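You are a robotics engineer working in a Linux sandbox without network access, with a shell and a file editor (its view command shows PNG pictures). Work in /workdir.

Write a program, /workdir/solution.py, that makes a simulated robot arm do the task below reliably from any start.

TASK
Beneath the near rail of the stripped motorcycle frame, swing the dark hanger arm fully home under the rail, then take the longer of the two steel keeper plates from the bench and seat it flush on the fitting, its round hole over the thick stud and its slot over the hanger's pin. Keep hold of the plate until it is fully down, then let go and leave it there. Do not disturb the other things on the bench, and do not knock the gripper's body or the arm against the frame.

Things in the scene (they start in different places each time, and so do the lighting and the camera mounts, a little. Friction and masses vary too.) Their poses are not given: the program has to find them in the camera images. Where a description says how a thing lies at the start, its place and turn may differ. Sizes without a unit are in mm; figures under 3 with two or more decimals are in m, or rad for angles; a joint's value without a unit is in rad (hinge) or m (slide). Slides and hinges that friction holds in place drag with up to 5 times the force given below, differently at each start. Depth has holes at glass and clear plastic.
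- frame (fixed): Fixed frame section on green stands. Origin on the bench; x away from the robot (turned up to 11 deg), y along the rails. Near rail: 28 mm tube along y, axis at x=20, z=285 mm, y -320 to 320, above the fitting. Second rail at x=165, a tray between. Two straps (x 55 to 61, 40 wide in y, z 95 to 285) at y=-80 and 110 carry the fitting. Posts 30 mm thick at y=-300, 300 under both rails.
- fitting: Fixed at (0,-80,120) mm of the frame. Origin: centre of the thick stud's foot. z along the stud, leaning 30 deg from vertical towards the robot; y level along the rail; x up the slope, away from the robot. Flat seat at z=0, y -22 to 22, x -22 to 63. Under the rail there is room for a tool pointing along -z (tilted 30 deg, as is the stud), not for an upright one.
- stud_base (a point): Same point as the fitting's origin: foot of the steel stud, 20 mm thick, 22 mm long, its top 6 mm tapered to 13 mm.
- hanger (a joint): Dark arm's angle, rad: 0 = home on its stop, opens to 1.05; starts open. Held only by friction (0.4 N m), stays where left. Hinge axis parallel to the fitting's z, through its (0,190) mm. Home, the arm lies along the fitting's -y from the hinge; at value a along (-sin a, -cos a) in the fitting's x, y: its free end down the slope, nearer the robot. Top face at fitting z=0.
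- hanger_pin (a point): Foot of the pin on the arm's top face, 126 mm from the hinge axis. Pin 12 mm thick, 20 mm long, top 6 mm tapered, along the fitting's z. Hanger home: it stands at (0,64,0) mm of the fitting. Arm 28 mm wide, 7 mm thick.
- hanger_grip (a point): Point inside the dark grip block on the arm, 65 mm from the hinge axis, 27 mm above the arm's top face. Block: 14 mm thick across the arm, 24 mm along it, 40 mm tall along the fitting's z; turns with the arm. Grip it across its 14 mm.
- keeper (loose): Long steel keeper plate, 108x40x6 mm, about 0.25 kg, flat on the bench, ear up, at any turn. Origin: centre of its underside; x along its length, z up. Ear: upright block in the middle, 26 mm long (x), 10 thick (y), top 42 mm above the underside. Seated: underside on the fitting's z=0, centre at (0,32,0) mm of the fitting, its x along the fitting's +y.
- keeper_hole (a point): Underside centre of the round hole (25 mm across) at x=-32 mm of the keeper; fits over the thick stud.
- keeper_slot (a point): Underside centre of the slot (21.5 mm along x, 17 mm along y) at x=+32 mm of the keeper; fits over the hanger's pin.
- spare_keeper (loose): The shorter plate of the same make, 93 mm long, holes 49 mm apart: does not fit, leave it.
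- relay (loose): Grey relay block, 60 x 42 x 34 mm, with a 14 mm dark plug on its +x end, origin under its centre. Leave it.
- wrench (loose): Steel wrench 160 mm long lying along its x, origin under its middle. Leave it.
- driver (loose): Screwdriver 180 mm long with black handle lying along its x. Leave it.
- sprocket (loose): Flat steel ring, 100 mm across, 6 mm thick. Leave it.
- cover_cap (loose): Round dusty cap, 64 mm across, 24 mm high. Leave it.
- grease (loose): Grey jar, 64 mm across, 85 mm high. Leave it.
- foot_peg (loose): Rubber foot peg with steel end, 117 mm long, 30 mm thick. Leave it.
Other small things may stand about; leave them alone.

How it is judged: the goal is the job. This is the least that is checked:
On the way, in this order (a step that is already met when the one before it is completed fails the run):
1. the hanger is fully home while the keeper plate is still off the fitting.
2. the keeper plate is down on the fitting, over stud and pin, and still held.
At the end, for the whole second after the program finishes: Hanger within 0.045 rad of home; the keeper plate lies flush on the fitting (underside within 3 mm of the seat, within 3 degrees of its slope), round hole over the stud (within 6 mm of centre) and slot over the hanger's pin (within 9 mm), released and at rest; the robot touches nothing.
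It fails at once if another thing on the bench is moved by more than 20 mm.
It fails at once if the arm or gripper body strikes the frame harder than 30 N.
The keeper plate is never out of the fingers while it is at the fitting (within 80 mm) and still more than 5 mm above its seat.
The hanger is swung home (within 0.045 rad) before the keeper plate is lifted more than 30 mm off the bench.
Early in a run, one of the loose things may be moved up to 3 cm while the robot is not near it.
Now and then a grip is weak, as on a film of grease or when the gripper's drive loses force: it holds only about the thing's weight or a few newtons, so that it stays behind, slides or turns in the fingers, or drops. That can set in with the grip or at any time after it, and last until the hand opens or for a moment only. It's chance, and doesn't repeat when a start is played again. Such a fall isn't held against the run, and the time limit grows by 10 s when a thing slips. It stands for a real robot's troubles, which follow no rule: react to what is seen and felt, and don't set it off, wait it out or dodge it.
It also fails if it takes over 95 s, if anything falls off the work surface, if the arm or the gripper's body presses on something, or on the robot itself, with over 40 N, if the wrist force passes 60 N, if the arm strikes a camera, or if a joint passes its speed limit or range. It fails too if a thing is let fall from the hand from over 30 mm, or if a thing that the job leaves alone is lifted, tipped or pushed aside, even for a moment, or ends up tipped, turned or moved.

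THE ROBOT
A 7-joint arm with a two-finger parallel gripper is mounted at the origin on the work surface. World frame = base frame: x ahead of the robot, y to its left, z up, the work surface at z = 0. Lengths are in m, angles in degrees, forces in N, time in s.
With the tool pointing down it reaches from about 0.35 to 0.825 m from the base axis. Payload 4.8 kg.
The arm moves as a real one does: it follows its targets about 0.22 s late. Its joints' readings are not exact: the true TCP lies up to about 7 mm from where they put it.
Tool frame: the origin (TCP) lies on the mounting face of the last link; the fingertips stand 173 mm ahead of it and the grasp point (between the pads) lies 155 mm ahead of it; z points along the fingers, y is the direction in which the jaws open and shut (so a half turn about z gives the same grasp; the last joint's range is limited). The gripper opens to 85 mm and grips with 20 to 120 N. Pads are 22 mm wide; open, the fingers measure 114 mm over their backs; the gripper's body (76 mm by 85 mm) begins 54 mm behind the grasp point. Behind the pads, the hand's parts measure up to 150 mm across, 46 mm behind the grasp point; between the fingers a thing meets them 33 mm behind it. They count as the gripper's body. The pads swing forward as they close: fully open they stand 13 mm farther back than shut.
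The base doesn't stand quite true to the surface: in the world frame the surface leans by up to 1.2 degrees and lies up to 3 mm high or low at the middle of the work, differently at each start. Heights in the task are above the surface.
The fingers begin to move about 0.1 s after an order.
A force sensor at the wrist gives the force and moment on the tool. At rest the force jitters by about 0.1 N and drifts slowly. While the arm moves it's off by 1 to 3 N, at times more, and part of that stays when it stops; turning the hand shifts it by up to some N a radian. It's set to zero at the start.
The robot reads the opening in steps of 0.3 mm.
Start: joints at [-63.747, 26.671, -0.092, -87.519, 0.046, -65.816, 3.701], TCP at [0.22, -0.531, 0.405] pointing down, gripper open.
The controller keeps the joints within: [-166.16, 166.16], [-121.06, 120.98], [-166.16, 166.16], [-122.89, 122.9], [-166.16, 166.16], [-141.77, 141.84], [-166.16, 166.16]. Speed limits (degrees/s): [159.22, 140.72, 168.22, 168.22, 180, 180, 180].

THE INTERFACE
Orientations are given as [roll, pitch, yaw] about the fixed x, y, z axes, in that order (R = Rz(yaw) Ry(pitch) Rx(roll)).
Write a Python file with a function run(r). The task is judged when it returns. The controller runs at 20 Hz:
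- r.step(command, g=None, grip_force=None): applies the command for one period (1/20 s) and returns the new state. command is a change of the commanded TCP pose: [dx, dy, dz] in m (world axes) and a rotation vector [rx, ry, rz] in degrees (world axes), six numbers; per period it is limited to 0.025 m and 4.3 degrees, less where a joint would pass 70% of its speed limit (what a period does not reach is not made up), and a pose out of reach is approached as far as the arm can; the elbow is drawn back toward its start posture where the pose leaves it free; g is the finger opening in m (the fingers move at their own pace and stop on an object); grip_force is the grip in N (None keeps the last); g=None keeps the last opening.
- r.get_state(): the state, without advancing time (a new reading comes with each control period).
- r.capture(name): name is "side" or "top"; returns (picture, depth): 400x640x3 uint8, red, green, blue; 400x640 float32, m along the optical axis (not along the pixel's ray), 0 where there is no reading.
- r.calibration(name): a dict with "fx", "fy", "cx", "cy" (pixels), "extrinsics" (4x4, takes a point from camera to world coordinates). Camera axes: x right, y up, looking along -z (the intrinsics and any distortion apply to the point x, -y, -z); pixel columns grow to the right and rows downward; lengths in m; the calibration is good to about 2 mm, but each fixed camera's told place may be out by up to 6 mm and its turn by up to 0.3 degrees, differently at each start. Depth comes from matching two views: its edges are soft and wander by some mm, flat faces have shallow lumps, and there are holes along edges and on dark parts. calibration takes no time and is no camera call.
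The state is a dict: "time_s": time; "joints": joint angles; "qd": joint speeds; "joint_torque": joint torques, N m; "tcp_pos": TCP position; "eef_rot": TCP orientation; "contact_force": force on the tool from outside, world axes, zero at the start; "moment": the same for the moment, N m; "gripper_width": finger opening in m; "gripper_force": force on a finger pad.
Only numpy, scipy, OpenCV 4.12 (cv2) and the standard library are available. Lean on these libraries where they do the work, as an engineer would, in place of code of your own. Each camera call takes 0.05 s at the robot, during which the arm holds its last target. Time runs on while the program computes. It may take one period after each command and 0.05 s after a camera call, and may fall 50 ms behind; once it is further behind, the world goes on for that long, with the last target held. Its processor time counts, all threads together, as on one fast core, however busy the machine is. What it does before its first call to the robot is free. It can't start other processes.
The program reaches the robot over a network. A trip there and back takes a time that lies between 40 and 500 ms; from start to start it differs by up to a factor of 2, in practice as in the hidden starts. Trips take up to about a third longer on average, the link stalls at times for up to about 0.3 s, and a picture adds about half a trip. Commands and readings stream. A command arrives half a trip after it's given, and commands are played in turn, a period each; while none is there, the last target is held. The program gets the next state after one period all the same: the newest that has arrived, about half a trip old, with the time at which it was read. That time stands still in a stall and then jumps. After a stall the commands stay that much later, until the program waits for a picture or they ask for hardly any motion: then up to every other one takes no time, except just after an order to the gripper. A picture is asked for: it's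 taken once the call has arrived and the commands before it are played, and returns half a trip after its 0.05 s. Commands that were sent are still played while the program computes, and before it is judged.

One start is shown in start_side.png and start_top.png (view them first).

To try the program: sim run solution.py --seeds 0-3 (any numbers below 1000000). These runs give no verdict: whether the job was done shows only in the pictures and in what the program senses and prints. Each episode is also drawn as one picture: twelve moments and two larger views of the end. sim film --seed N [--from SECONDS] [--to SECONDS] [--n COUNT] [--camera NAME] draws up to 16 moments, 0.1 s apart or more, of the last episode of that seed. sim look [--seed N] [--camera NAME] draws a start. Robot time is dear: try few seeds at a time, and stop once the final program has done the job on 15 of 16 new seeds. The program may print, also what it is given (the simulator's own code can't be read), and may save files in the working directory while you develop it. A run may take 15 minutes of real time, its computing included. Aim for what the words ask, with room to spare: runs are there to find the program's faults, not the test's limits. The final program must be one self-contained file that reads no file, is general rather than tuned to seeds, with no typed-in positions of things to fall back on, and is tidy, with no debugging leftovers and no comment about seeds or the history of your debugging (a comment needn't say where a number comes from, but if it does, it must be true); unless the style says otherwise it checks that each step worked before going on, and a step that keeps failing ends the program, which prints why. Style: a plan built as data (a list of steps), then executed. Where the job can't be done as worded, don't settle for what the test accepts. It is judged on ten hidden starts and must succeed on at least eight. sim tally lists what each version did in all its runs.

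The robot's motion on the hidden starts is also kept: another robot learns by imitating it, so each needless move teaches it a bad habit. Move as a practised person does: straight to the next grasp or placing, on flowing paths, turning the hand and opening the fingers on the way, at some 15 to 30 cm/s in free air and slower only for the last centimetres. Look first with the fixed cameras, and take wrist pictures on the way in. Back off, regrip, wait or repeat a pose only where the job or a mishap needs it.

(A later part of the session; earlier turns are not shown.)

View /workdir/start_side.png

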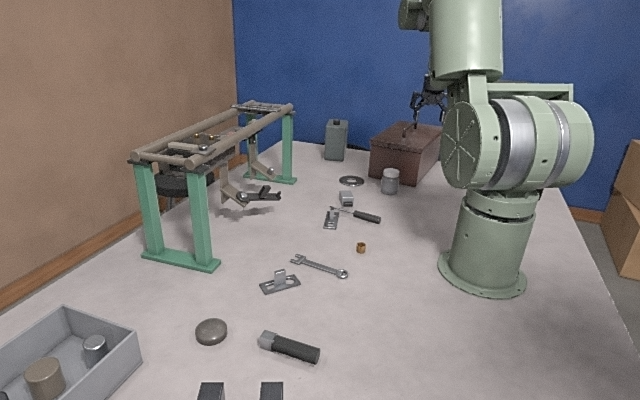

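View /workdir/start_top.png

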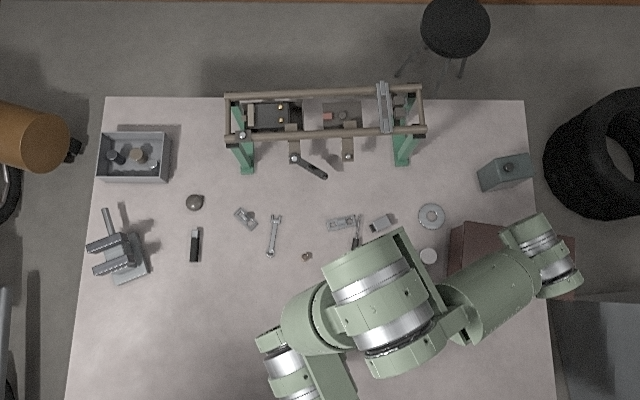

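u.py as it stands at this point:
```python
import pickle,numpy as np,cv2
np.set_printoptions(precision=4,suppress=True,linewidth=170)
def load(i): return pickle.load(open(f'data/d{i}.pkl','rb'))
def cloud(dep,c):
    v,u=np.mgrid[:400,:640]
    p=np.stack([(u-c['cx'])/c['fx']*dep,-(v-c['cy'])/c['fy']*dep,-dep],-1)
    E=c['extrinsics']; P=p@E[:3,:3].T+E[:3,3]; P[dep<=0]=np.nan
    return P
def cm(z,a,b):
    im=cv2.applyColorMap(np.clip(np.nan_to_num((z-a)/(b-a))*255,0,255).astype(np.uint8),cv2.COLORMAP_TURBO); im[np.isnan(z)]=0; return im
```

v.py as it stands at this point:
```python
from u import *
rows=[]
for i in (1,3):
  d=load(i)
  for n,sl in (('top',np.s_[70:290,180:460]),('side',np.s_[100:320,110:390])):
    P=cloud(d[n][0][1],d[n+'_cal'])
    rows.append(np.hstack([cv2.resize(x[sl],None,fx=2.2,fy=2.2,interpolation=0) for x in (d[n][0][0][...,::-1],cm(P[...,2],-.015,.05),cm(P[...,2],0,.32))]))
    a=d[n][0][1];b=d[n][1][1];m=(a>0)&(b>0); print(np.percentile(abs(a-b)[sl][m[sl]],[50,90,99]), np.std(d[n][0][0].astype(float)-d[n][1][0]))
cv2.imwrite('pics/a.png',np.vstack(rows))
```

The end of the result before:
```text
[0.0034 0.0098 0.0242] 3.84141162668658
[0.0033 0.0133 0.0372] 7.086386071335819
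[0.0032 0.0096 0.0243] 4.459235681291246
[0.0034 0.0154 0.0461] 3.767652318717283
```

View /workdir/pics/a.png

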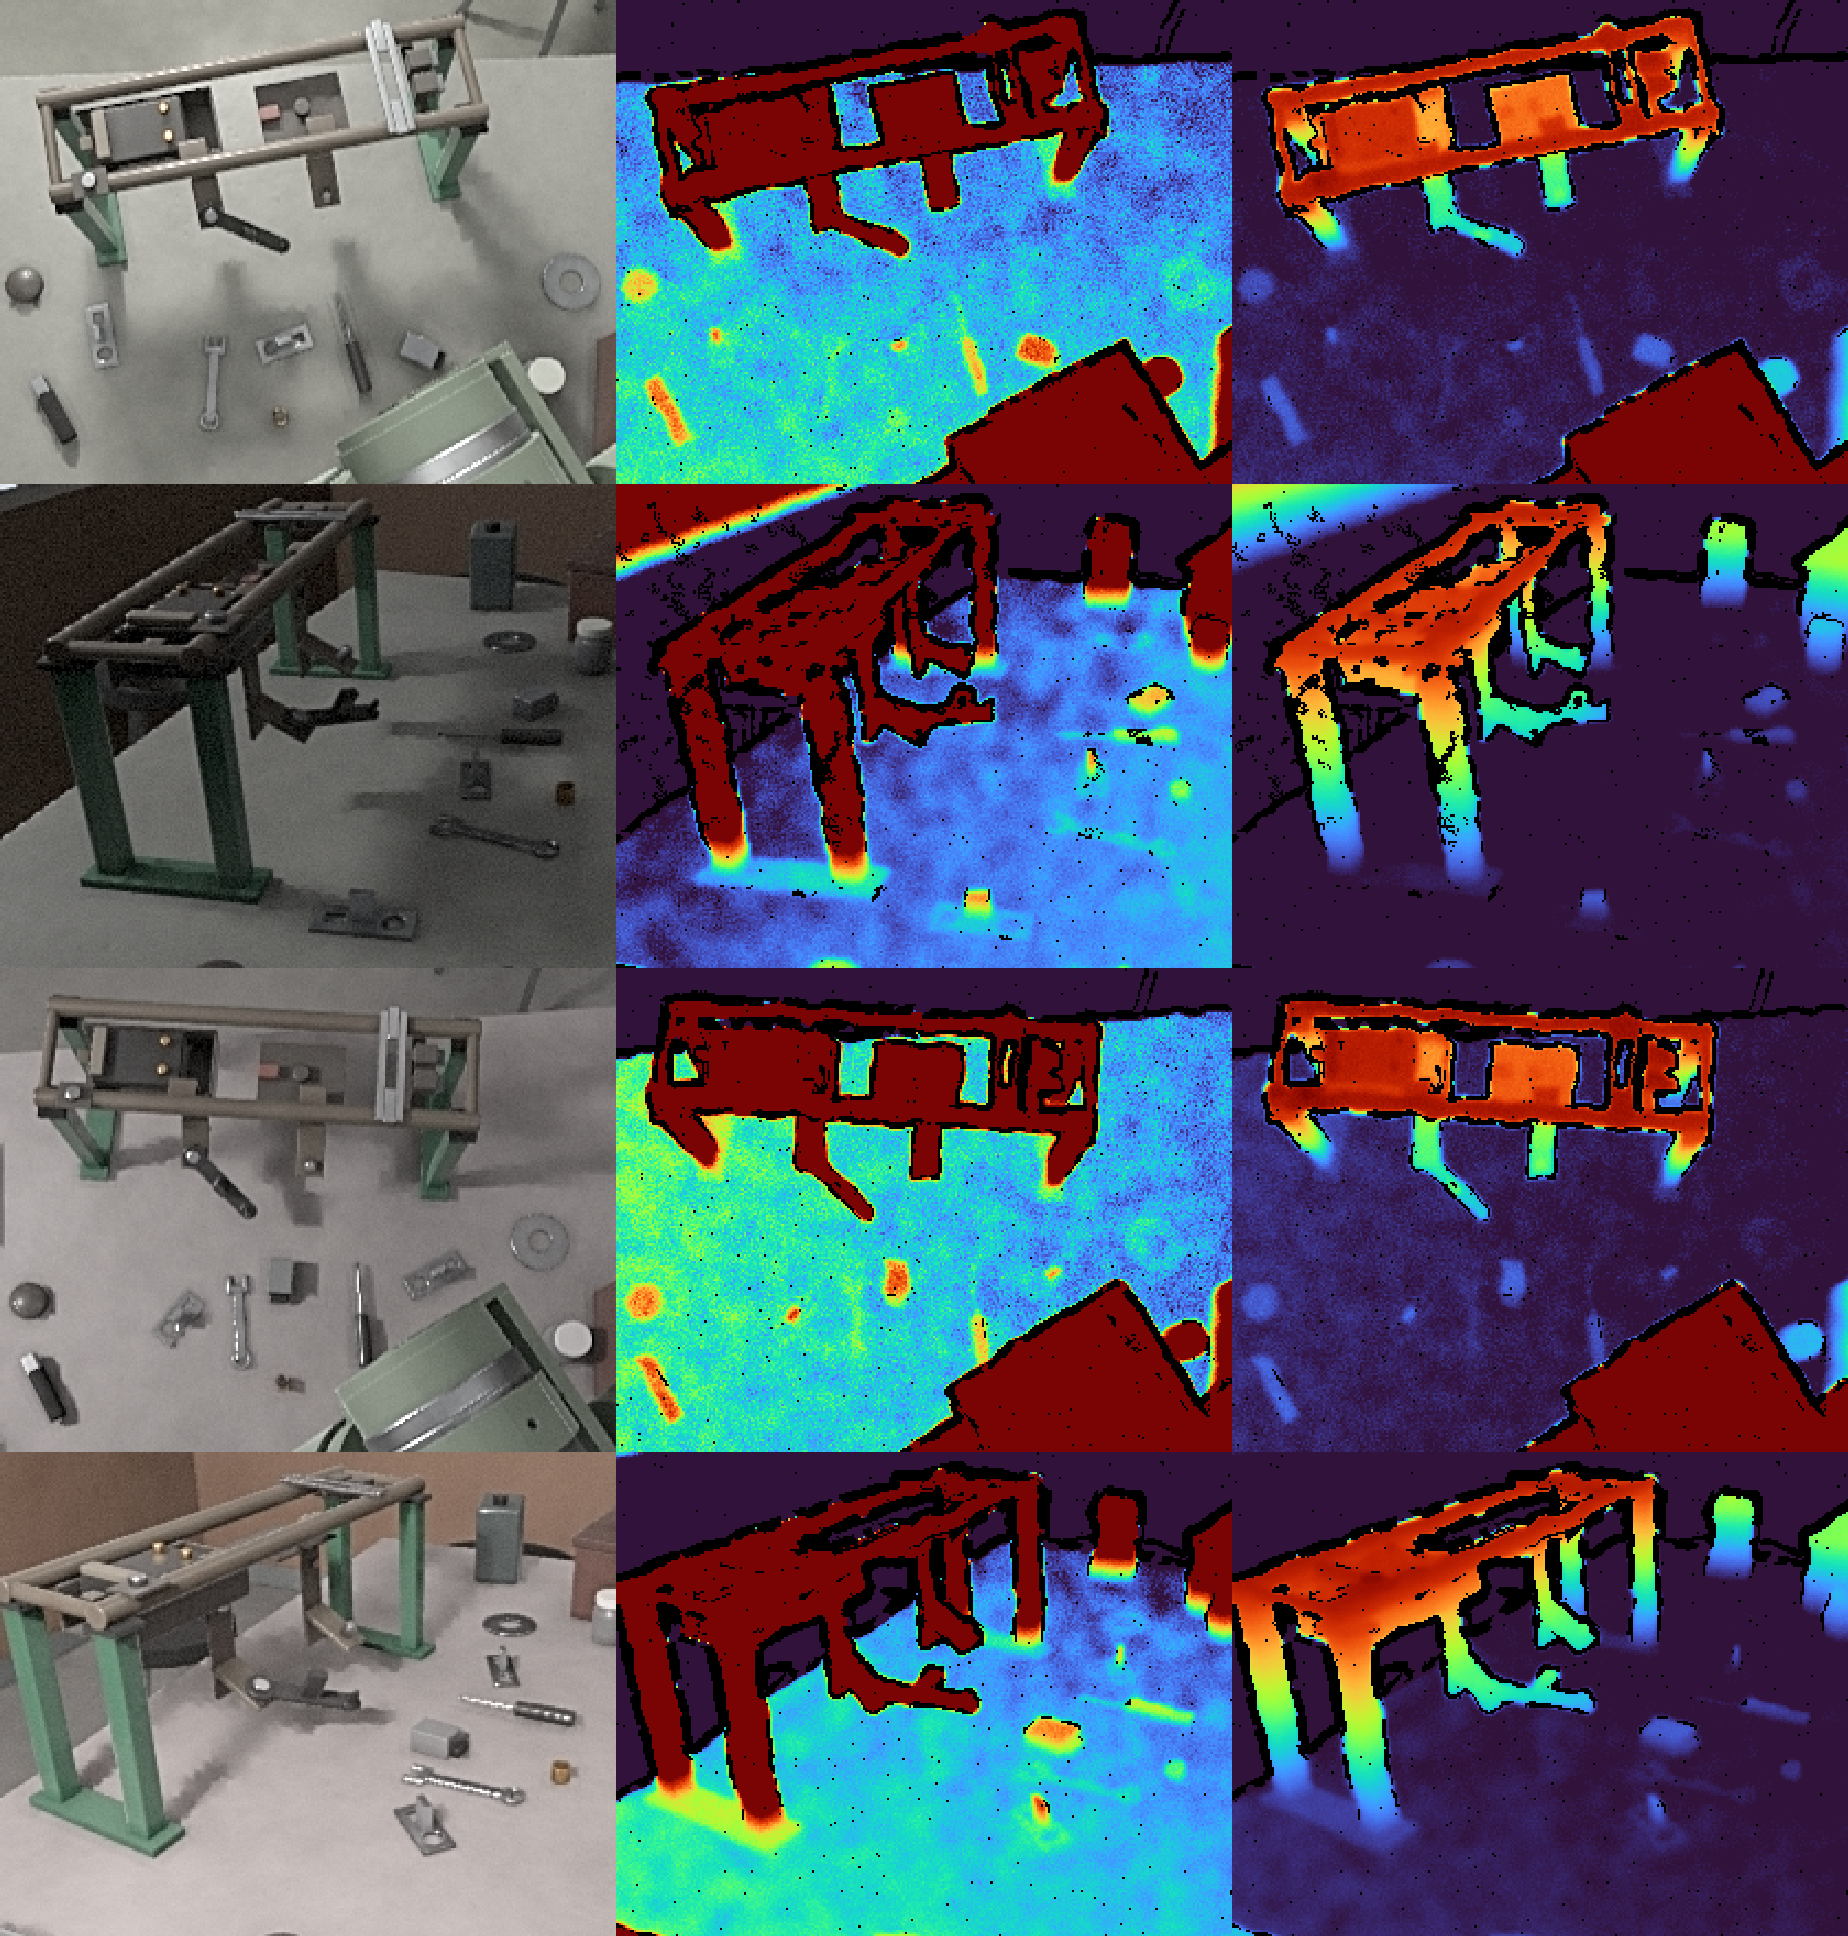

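```bash
cd /workdir; cat > f1.py <<'E'
from u import *
from scipy.optimize import least_squares
from scipy.spatial.transform import Rotation as Ro
def plane(P):
    Q=P[::3,::3].reshape(-1,3); Q=Q[np.isfinite(Q[:,0])]
    Q=Q[(Q[:,0]>.15)&(Q[:,0]<.75)&(abs(Q[:,1])<.5)&(abs(Q[:,2])<.035)]
    A=np.c_[Q[:,0],Q[:,1],np.ones(len(Q))]; m=np.ones(len(Q),bool)
    for t in (.015,.008,.006,.006,.006):
        c=np.linalg.lstsq(A[m],Q[m,2],rcond=None)[0]; m=abs(A@c-Q[:,2])<t
    return c
def bench(c):
    z=np.array([-c[0],-c[1],1]);z/=np.linalg.norm(z);x=np.array([1,0,c[0]]);x/=np.linalg.norm(x)
    T=np.eye(4);T[:3,:3]=np.c_[x,np.cross(z,x),z];T[2,3]=c[2];return T
def tr(T,P): return P@T[:3,:3].T+T[:3,3]
def pl(x,y,a):
    T=np.eye(4);T[:2,:2]=[[np.cos(a),-np.sin(a)],[np.sin(a),np.cos(a)]];T[:2,3]=x,y;return T
def box(P,c,h):
    q=abs(P-c)-h; return np.linalg.norm(np.maximum(q,0),axis=1)+np.minimum(q.max(1),0)
def sdf(P):
    d=[]
    for x in (.02,.165):
        d.append(np.maximum(np.hypot(P[:,0]-x,P[:,2]-.285)-.014,abs(P[:,1])-.32))
        for y in (-.3,.3): d.append(box(P,[x,y,.14],[.015,.015,.14]))
    for y in (-.08,.11):
        d.append(box(P,[.058,y,.19],[.003,.02,.095]))
    F=(P-[0,-.08,.12])@Ro.from_euler('y',-30,degrees=True).as_matrix()
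    d.append(box(F,[.0205,0,-.004],[.0425,.022,.004]))
    return np.min(d,0)
inv=np.linalg.inv
out={}
if __name__=='__main__':
  for i in range(12):
    d=load(i);x0=None
    for n in ('top','side'):
        dep=np.array([x[1] for x in d[n]]);dep=np.where((dep>0).all(0),dep.mean(0),0)
        P=cloud(dep,d[n+'_cal']);c=plane(P);B=bench(c);Q=tr(inv(B),P.reshape(-1,3));Q=Q[np.isfinite(Q[:,0])]
        Q=Q[(Q[:,0]>.45)&(Q[:,0]<.95)&(abs(Q[:,1])<.5)&(Q[:,2]>.03)&(Q[:,2]<.32)]
        if x0 is None:
            R=Q[Q[:,2]>.275];(cx,cy),(w,h),a=cv2.minAreaRect(R[:,:2].astype(np.float32));a=np.radians((a+45)%90-45)
            x0=[cx-.0925*np.cos(a),cy-.0925*np.sin(a),a]
        for t in (.02,.008,.005):
            S=Q[abs(sdf(tr(inv(pl(*x0)),Q)))<t]
            x0=least_squares(lambda x:sdf(tr(inv(pl(*x)),S)),x0,loss='soft_l1',f_scale=.002).x
        T=B@pl(*x0);out[i,n]=T
        print(i,n,np.degrees(c[:2]),round((c@[.5,0,1])*1e3,1),x0[:2]*1e3,np.degrees(x0[2]).round(2),len(S))
  pickle.dump(out,open('fr.pkl','wb'))
E
python3 f1.py
cat > v.py <<'E'
from f1 import *
fr=pickle.load(open('fr.pkl','rb'))
def rect(im,c,T,xr,yr,res,z=0):
    X,Y=np.meshgrid(np.arange(xr[1],xr[0],-res),np.arange(yr[1],yr[0],-res),indexing='ij')
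    p=tr(inv(c['extrinsics'])@T,np.stack([X,Y,X*0+z],-1))
    return cv2.remap(im,(c['cx']+c['fx']*p[...,0]/-p[...,2]).astype('f4'),(c['cy']-c['fy']*p[...,1]/-p[...,2]).astype('f4'),cv2.INTER_CUBIC)
if __name__=='__main__':
  rows=[]
  for i in range(12):
    d=load(i);r=[]
    for n in ('top','side'):
        im=np.mean([x[0] for x in d[n]],0).astype('f4')[...,::-1]
        a=rect(im,d[n+'_cal'],fr[i,n],(-.3,.05),(-.36,.36),.0015,.006);a=np.clip(a*170/np.median(a),0,255).astype('u1').copy()
        for x in (0,-.1,-.2): cv2.line(a,(0,int((.05-x)/.0015)),(20,int((.05-x)/.0015)),(0,0,255))
        r.append(a)
    rows.append(np.hstack(r))
  cv2.imwrite('pics/a.png',np.hstack([np.vstack(rows[:6]),np.vstack(rows[6:])]))
E
python3 v.py
```

View /workdir/pics/a.png

```text
0 top [-0.0008  0.7098] 2.6 [582.5237 -48.5216] -10.06 3309
0 side [-0.2765  0.7564] -2.0 [577.3329 -47.9732] -9.8 5222
1 top [-1.0514  0.261 ] 1.3 [644.219  27.216] 9.4 3144
1 side [-1.0789 -0.1386] -4.5 [651.2529  13.7947] 9.42 4204
2 top [-0.084   1.0173] -4.4 [645.6546 151.3227] -4.9 3311
2 side [0.03   1.0956] -2.1 [648.5139 152.7801] -4.17 7915
3 top [0.3889 0.7926] 3.9 [672.4089  32.5989] -8.49 3054
3 side [0.5091 0.8819] -0.5 [672.886   38.3949] -8.11 5875
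4 top [-0.8751 -0.275 ] -6.2 [619.3877 -31.4956] -9.0 3122
4 side [-0.8025 -0.1144] -4.2 [627.6385 -30.6257] -8.39 5545
5 top [1.0294 0.1056] 0.6 [584.4387  41.8912] 1.81 3426
5 side [ 1.2064 -0.019 ] 6.3 [583.0152  51.475 ] 1.83 5945
6 top [0.8094 0.8445] -0.3 [523.5184 -85.8996] 7.9 3287
6 side [0.5364 0.817 ] 3.1 [526.5648 -81.2335] 7.93 4179
7 top [-0.353 -0.049] 5.6 [549.2444 100.059 ] 5.85 3372
7 side [-0.4642 -0.2651] -1.1 [549.5387  95.2222] 6.0 6639
8 top [-0.7838 -0.0735] 7.3 [595.1432  53.8112] -2.52 3374
8 side [-0.5941  0.1058] 5.9 [598.0683  59.2003] -2.56 6687
9 top [-0.6615 -0.4136] -1.9 [617.5968 108.0563] -6.53 3132
9 side [-0.8917 -0.1794] -11.4 [613.682 110.403] -6.08 7141
10 top [ 0.2682 -0.474 ] -8.4 [652.1918 -46.5889] -9.65 3011
10 side [ 0.4302 -0.3337] -0.6 [665.6153 -47.2743] -9.41 5119
11 top [-0.8319  0.592 ] 2.7 [ 536.4033 -125.627 ] -2.89 3165
11 side [-0.9084  0.6007] -1.1 [ 538.1089 -119.018 ] -2.42 3953
```

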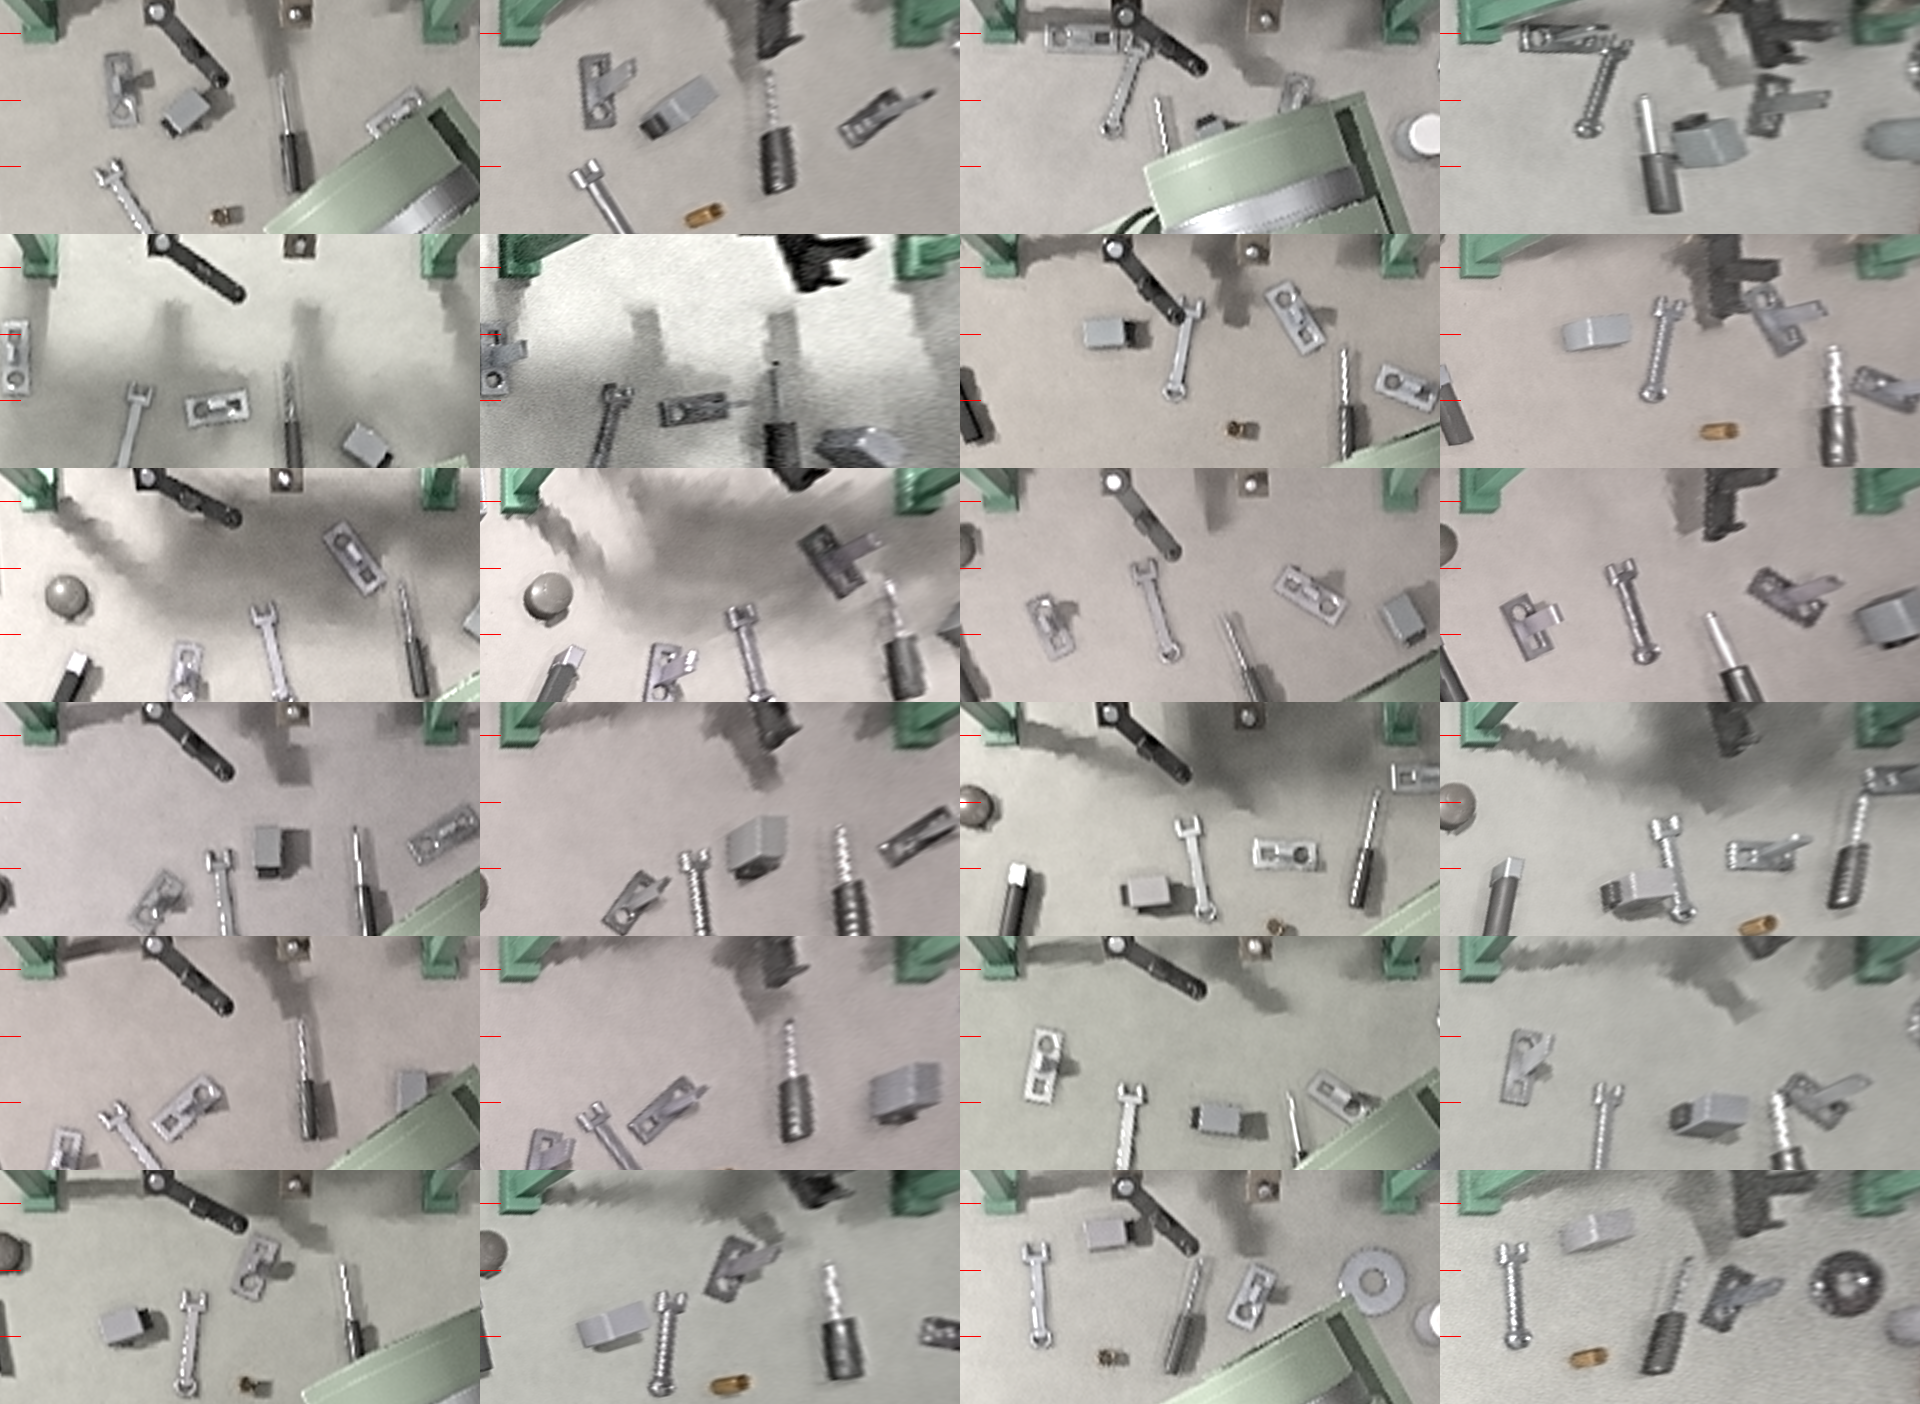

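```bash
cd /workdir; cat > probe.py <<'E'
import numpy as np, pickle, time
from scipy.spatial.transform import Rotation as Ro
def run(r):
    s=r.get_state(); p=s['tcp_pos'].copy(); R=Ro.from_euler('xyz',s['eef_rot'],degrees=True)
    log=[];shots=[]
    def go(p1,R1,n,g=None):
        nonlocal p,R
        dp=np.array(p1)-p; dr=(R1*R.inv()).as_rotvec(degrees=True); u=np.linspace(0,1,n+1); u=u*u*(3-2*u)
        for k in np.diff(u):
            p=p+dp*k;R=Ro.from_rotvec(dr*k,degrees=True)*R
            log.append((r.step(np.r_[dp*k,dr*k],g),p,R.as_matrix()))
        for k in range(14): log.append((r.step(np.zeros(6)),p,R.as_matrix()))
        shots.append({n:r.capture(n) for n in ('top','side')}); shots[-1]['s']=r.get_state()
    D=lambda yaw,t=0:Ro.from_euler('y',-t,degrees=True)*Ro.from_euler('xyz',[180,0,yaw],degrees=True)
    go([.46,.1,.32],D(0),60)
    go([.46,.1,.27],D(90),35,.04)
    go([.46,.1,.27],D(90),1,.01)
    go([.40,.1,.29],D(90,30),25)
    go([.40,.1,.29],D(-90,30),70,.025)
    pickle.dump((log,shots,{n:r.calibration(n) for n in ('top','side')}),open('/workdir/data/probe.pkl','wb'))
E
sim run probe.py --seeds 3; cat > v2.py <<'E'
from f1 import *
log,shots,cal=pickle.load(open('data/probe.pkl','rb'))
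cv2.imwrite('pics/a.png',np.vstack([np.hstack([cv2.resize(s[n][0][:300,120:520,::-1],None,fx=1.6,fy=1.6) for n in ('top','side')]+[cv2.resize(cm(s['side'][1],.6,1.2)[:300,120:520],None,fx=1.6,fy=1.6)]) for s in shots[:1]+shots[2:]]))
for k,(s,p,R) in enumerate(log):
    if k%4==0: print(k,round(s['time_s'],2),((s['tcp_pos']-p)*1e3).round(1),s['contact_force'].round(1),s['moment'].round(3),s['joints'].round(0),round(s['gripper_width'],4))
E
python3 v2.py
```

View /workdir/pics/a.png

```text
seed 3: ran (16.17 s)
  peaks (forces smoothed over 0.04 s; joint_speed as a share of its limit): {'wrist_N': 0.77, 'joint_speed': 0.41}
seed 3 drawn, picture: /workdir/pics/film_13_3.png
1 run
0 0.01 [-0.2 -0.5  0.1] [-0.   0.1 -0.2] [-0.003  0.003  0.002] [-64.  27.  -0. -88.   0. -66.   4.] 0.0853
4 0.22 [ -4.7 -12.4   1.7] [-0.   0.1 -0.1] [ 0.    -0.001 -0.001] [-64.  27.  -0. -88.   0. -66.   4.] 0.0853
8 0.42 [-12.  -34.2   6.1] [-0.4 -0.3 -0.4] [-0.044  0.014 -0.001] [-63.  26.  -0. -88.   0. -65.   4.] 0.0853
12 0.61 [-18.5 -50.5   7.3] [-0.7  0.1  0.4] [-0.018  0.021 -0.005] [-62.  25.  -0. -91.   0. -64.   3.] 0.0853
16 0.82 [-23.2 -64.3  10.4] [ 0.   0.4 -1. ] [-0.015  0.001  0.004] [-59.  22.  -0. -96.   0. -62.   2.] 0.0853
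20 1.02 [-28.9 -76.7  12.4] [-0.5  0.6 -0.5] [-0.016  0.026 -0.005] [ -55.   19.   -0. -101.    0.  -60.    2.] 0.0853
24 1.21 [-32.7 -87.4  14. ] [-0.3 -0.4 -0.7] [-0.018  0.014 -0.001] [ -50.   16.    0. -106.    0.  -58.    2.] 0.0853
28 1.41 [-34.4 -92.8  14.9] [ 0.1 -0.4 -0.9] [-0.     0.02  -0.005] [ -44.   13.    1. -111.   -0.  -55.    3.] 0.0853
32 1.62 [-34.1 -92.3  15. ] [-0.9  0.1  0.7] [ 0.003  0.016 -0.01 ] [ -37.   10.    3. -116.   -0.  -53.    6.] 0.0853
36 1.81 [-34.9 -93.9  15.4] [-0.3 -0.3 -0.7] [ 0.003  0.02  -0.008] [ -29.    9.    4. -119.   -1.  -51.    8.] 0.0853
40 2.02 [-32.6 -87.1  15.5] [-1.4  1.3  0.4] [ 0.015  0.02  -0.001] [ -20.    9.    5. -121.   -1.  -50.   12.] 0.0853
44 2.21 [-31.  -81.7  16.5] [-0.7  0.1 -0.1] [ 0.005  0.004 -0.001] [ -12.   10.    6. -121.   -1.  -49.   15.] 0.0853
48 2.41 [-32.1 -70.6  11.3] [-1.7 -0.2  1. ] [ 0.018  0.04  -0.003] [  -6.   11.    8. -121.   -2.  -48.   17.] 0.0853
52 2.61 [-26.7 -56.4   9.1] [-1.1  0.4 -1.1] [ 0.018  0.01  -0.01 ] [  -1.   13.   10. -119.   -3.  -48.   19.] 0.0853
56 2.81 [-19.9 -38.3   6.5] [-1.2  0.3 -0.5] [ 0.019  0.016 -0.008] [   3.   15.   11. -117.   -4.  -48.   21.] 0.0853
60 3.02 [ -7.6 -15.2   3.7] [-1.3  0.  -0.5] [ 0.016  0.014 -0.012] [   6.   17.   11. -115.   -4.  -48.   21.] 0.0853
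64 3.21 [-1.  -1.4  0.3] [-1.1  0.5 -0.4] [ 0.041 -0.003 -0.002] [   8.   19.   11. -114.   -4.  -48.   21.] 0.0853
68 3.41 [ 0.3 -1.9  1.2] [-1.6 -0.3 -0.3] [-0.02   0.018  0.003] [   9.   19.    9. -113.   -4.  -48.   21.] 0.0853
72 3.62 [ 0.3 -0.7  1.7] [-1.6  0.2 -0.4] [ 0.006  0.018 -0.003] [  10.   19.    8. -113.   -4.  -48.   20.] 0.0853
76 4.17 [ 0.  -0.1  1.6] [-1.6  0.3 -0.2] [-0.005  0.036 -0.006] [  12.   20.    6. -112.   -3.  -48.   20.] 0.0853
80 4.37 [-0.1 -0.5  5.8] [-1.6 -0.3 -0. ] [-0.002  0.015 -0.007] [  12.   20.    6. -112.   -3.  -48.   18.] 0.0626
84 4.57 [-0.1 -0.4 10.2] [-1.9  0.3 -0.1] [-0.001  0.034 -0.002] [  12.   20.    6. -112.   -3.  -48.   13.] 0.0401
88 4.77 [ 2.5  2.7 14.9] [-2.4  0.3 -0.5] [0.02  0.028 0.006] [  11.   20.    7. -112.   -3.  -47.    4.] 0.0401
92 4.96 [ 2.4  2.6 16.5] [-2.2 -0.  -0.5] [-0.018  0.037 -0.003] [  10.   21.    8. -113.   -4.  -46.   -8.] 0.0401
96 5.17 [ 2.4  2.5 16.1] [-1.9 -0.8 -0.5] [-0.013  0.033  0.008] [   9.   21.   10. -114.   -5.  -45.  -22.] 0.0401
100 5.37 [ 2.4  2.3 14.6] [-1.5 -0.9  0.3] [-0.022  0.04   0.014] [   7.   22.   12. -115.   -6.  -44.  -36.] 0.0401
104 5.56 [ 2.4  2.2 12.1] [-1.5 -1.4 -0.6] [-0.021  0.036  0.01 ] [   7.   22.   13. -116.   -7.  -43.  -48.] 0.0401
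108 5.76 [2.3 2.1 7.9] [-2.1 -1.4  0.1] [-0.031  0.028  0.005] [   6.   22.   14. -116.   -7.  -42.  -58.] 0.0401
112 5.97 [2.6 2.1 4.1] [-2.  -1.  -0.1] [-0.011  0.03   0.016] [   6.   23.   13. -116.   -7.  -41.  -64.] 0.0401
116 6.17 [ 1.7 -0.6  2.1] [-2.  -2.   0.1] [-0.038  0.014  0.011] [   7.   23.   12. -116.   -7.  -41.  -66.] 0.0401
120 6.37 [-1.7 -0.8  0. ] [-2.2 -1.3 -0.4] [-0.02   0.027  0.015] [   8.   23.   11. -116.   -7.  -41.  -67.] 0.0401
124 6.92 [-0.3 -0.1  0.4] [-2.2 -1.6 -0.2] [-0.02   0.034  0.022] [  10.   24.    9. -115.   -5.  -41.  -68.] 0.0401
128 7.11 [-0.  -0.3  0.9] [-2.2 -1.7 -0.3] [-0.03   0.032  0.014] [  10.   24.    8. -115.   -5.  -41.  -68.] 0.0241
132 7.32 [ 0.2 -0.3  0.8] [-2.4 -1.7 -0.4] [-0.029  0.036  0.011] [  11.   24.    7. -115.   -4.  -41.  -69.] 0.0099
136 7.51 [ 0.3 -0.   0.4] [-2.3 -1.8 -0.6] [-0.025  0.038  0.018] [  12.   24.    6. -115.   -4.  -41.  -69.] 0.0099
140 8.1 [ 2.6 -0.  -0.2] [-2.3 -1.7 -0.3] [-0.038  0.045  0.014] [  13.   25.    5. -114.   -3.  -41.  -70.] 0.0099
144 8.31 [12.1 -0.  -2.8] [-2.7 -1.9  0.1] [-0.036  0.054  0.013] [  13.   25.    4. -114.   -3.  -41.  -70.] 0.0099
148 8.51 [20.1  1.1 -7.2] [-2.  -1.8 -0.7] [-0.033  0.085  0.018] [  16.   24.    2. -116.   -3.  -36.  -70.] 0.0099
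152 8.7 [23.4  1.3 -7. ] [-2.2 -1.3 -0.6] [-0.019  0.145  0.014] [  21.   23.   -3. -119.   -3.  -30.  -68.] 0.0099
156 8.91 [21.4  1.4 -3.3] [-2.1 -2.1 -0.9] [-0.043  0.226  0.016] [  32.   22.  -14. -121.    1.  -21.  -70.] 0.0099
160 9.11 [15.1  2.7 -1.9] [-1.6 -1.6 -1.1] [-0.037  0.3    0.005] [  44.   25.  -26. -122.   12.  -14.  -78.] 0.0099
164 9.3 [ 6.8  3.  -0.8] [-2.4 -1.8 -0.5] [-0.03   0.349  0.008] [  52.   27.  -33. -122.   24.  -10.  -88.] 0.0099
168 9.51 [3.1 2.6 1.8] [-1.6 -1.8 -0.7] [-0.032  0.37   0.002] [  54.   28.  -36. -122.   30.   -8.  -94.] 0.0099
172 9.71 [1.4 0.9 1.8] [-2.3 -1.8 -0.8] [-0.035  0.379  0.008] [  55.   28.  -36. -123.   32.   -8.  -95.] 0.0099
176 9.91 [ 0.5 -0.2  1.3] [-2.  -1.6 -0.7] [-0.033  0.371  0.002] [  55.   28.  -37. -123.   32.   -7.  -95.] 0.0099
180 10.44 [ 0.  -0.2  0.6] [-2.2 -1.6 -0.9] [-0.033  0.378  0.011] [  55.   28.  -37. -123.   32.   -7.  -95.] 0.0116
184 10.65 [-0.4 -0.6  0.6] [-2.3 -1.5 -1.4] [-0.033  0.379  0.008] [  55.   28.  -37. -123.   33.   -7.  -95.] 0.0252
188 10.85 [-2.1 -2.1 -0.4] [-1.5 -1.  -1.1] [-0.029  0.364  0.008] [  55.   28.  -37. -123.   34.   -7.  -93.] 0.0252
192 11.04 [-2.1 -1.9 -0.6] [-2.2 -1.3 -0.7] [-0.027  0.369  0.015] [  55.   29.  -38. -122.   37.   -8.  -89.] 0.0252
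196 11.24 [-2.  -1.8 -0.5] [-2.7 -0.8 -1. ] [-0.019  0.387  0.004] [  56.   30.  -39. -121.   41.   -9.  -85.] 0.0252
200 11.44 [-2.  -1.9 -0.6] [-2.5 -0.6 -1.1] [-0.023  0.382  0.006] [  57.   30.  -41. -121.   45.  -10.  -79.] 0.0252
204 11.65 [-2.1 -2.  -0.5] [-1.5 -1.2 -1.2] [-0.016  0.374  0.006] [  57.   31.  -43. -120.   50.  -12.  -72.] 0.0252
208 11.84 [-2.2 -2.1 -0.5] [-1.8  0.1 -1.5] [-0.014  0.376  0.008] [  58.   33.  -45. -119.   55.  -13.  -64.] 0.0252
212 12.05 [-2.2 -2.1 -0.6] [-1.8 -0.5 -1. ] [-0.008  0.369 -0.001] [  60.   35.  -48. -118.   61.  -16.  -54.] 0.0252
216 12.25 [-2.2 -2.1 -0.6] [-1.7  0.2  0.3] [-0.012  0.367  0.002] [  61.   37.  -51. -117.   66.  -18.  -43.] 0.0252
220 12.44 [-2.1 -2.1 -0.6] [-1.1  0.2 -0.9] [-0.006  0.363  0.006] [  62.   39.  -54. -117.   70.  -21.  -32.] 0.0252
224 12.64 [-2.1 -2.1 -0.7] [-0.6 -0.3 -0.1] [ 0.003  0.361 -0.011] [  63.   42.  -57. -116.   74.  -23.  -20.] 0.0252
228 12.85 [-2.  -2.1 -0.6] [-0.8 -0.  -0.6] [-0.002  0.357  0.008] [  64.   44.  -60. -116.   78.  -26.   -7.] 0.0252
232 13.04 [-1.9 -2.1 -0.6] [-0.2 -0.1  0.2] [-0.002  0.356 -0.   ] [  64.   46.  -62. -116.   80.  -28.    4.] 0.0252
236 13.24 [-1.8 -2.  -0.6] [-0.8 -0.3 -0. ] [-0.009  0.35   0.001] [  65.   47.  -64. -115.   82.  -30.   15.] 0.0252
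240 13.45 [-1.7 -2.  -0.5] [-0.  -0.3  0.4] [-0.004  0.352  0.002] [  65.   49.  -65. -115.   84.  -31.   24.] 0.0252
244 13.65 [-1.7 -2.  -0.5] [ 0.4 -0.3  0.2] [-0.006  0.343  0.003] [  65.   50.  -66. -115.   85.  -33.   32.] 0.0252
248 13.85 [-1.7 -2.  -0.5] [ 0.  -0.9  0.1] [-0.014  0.342 -0.006] [  66.   51.  -66. -115.   85.  -33.   36.] 0.0252
252 14.05 [-0.8 -1.1 -0. ] [-0.5 -0.2  0.5] [-0.012  0.345 -0.006] [  66.   51.  -67. -115.   85.  -34.   38.] 0.0252
256 14.25 [-0.2 -0.4  0.5] [-0.  -0.4  0.2] [-0.013  0.343 -0.003] [  66.   51.  -67. -115.   85.  -34.   39.] 0.0252
260 14.45 [-0.1 -0.3  0.6] [ 0.  -0.5  0.1] [-0.017  0.345 -0.007] [  66.   51.  -67. -115.   85.  -34.   39.] 0.0252
```

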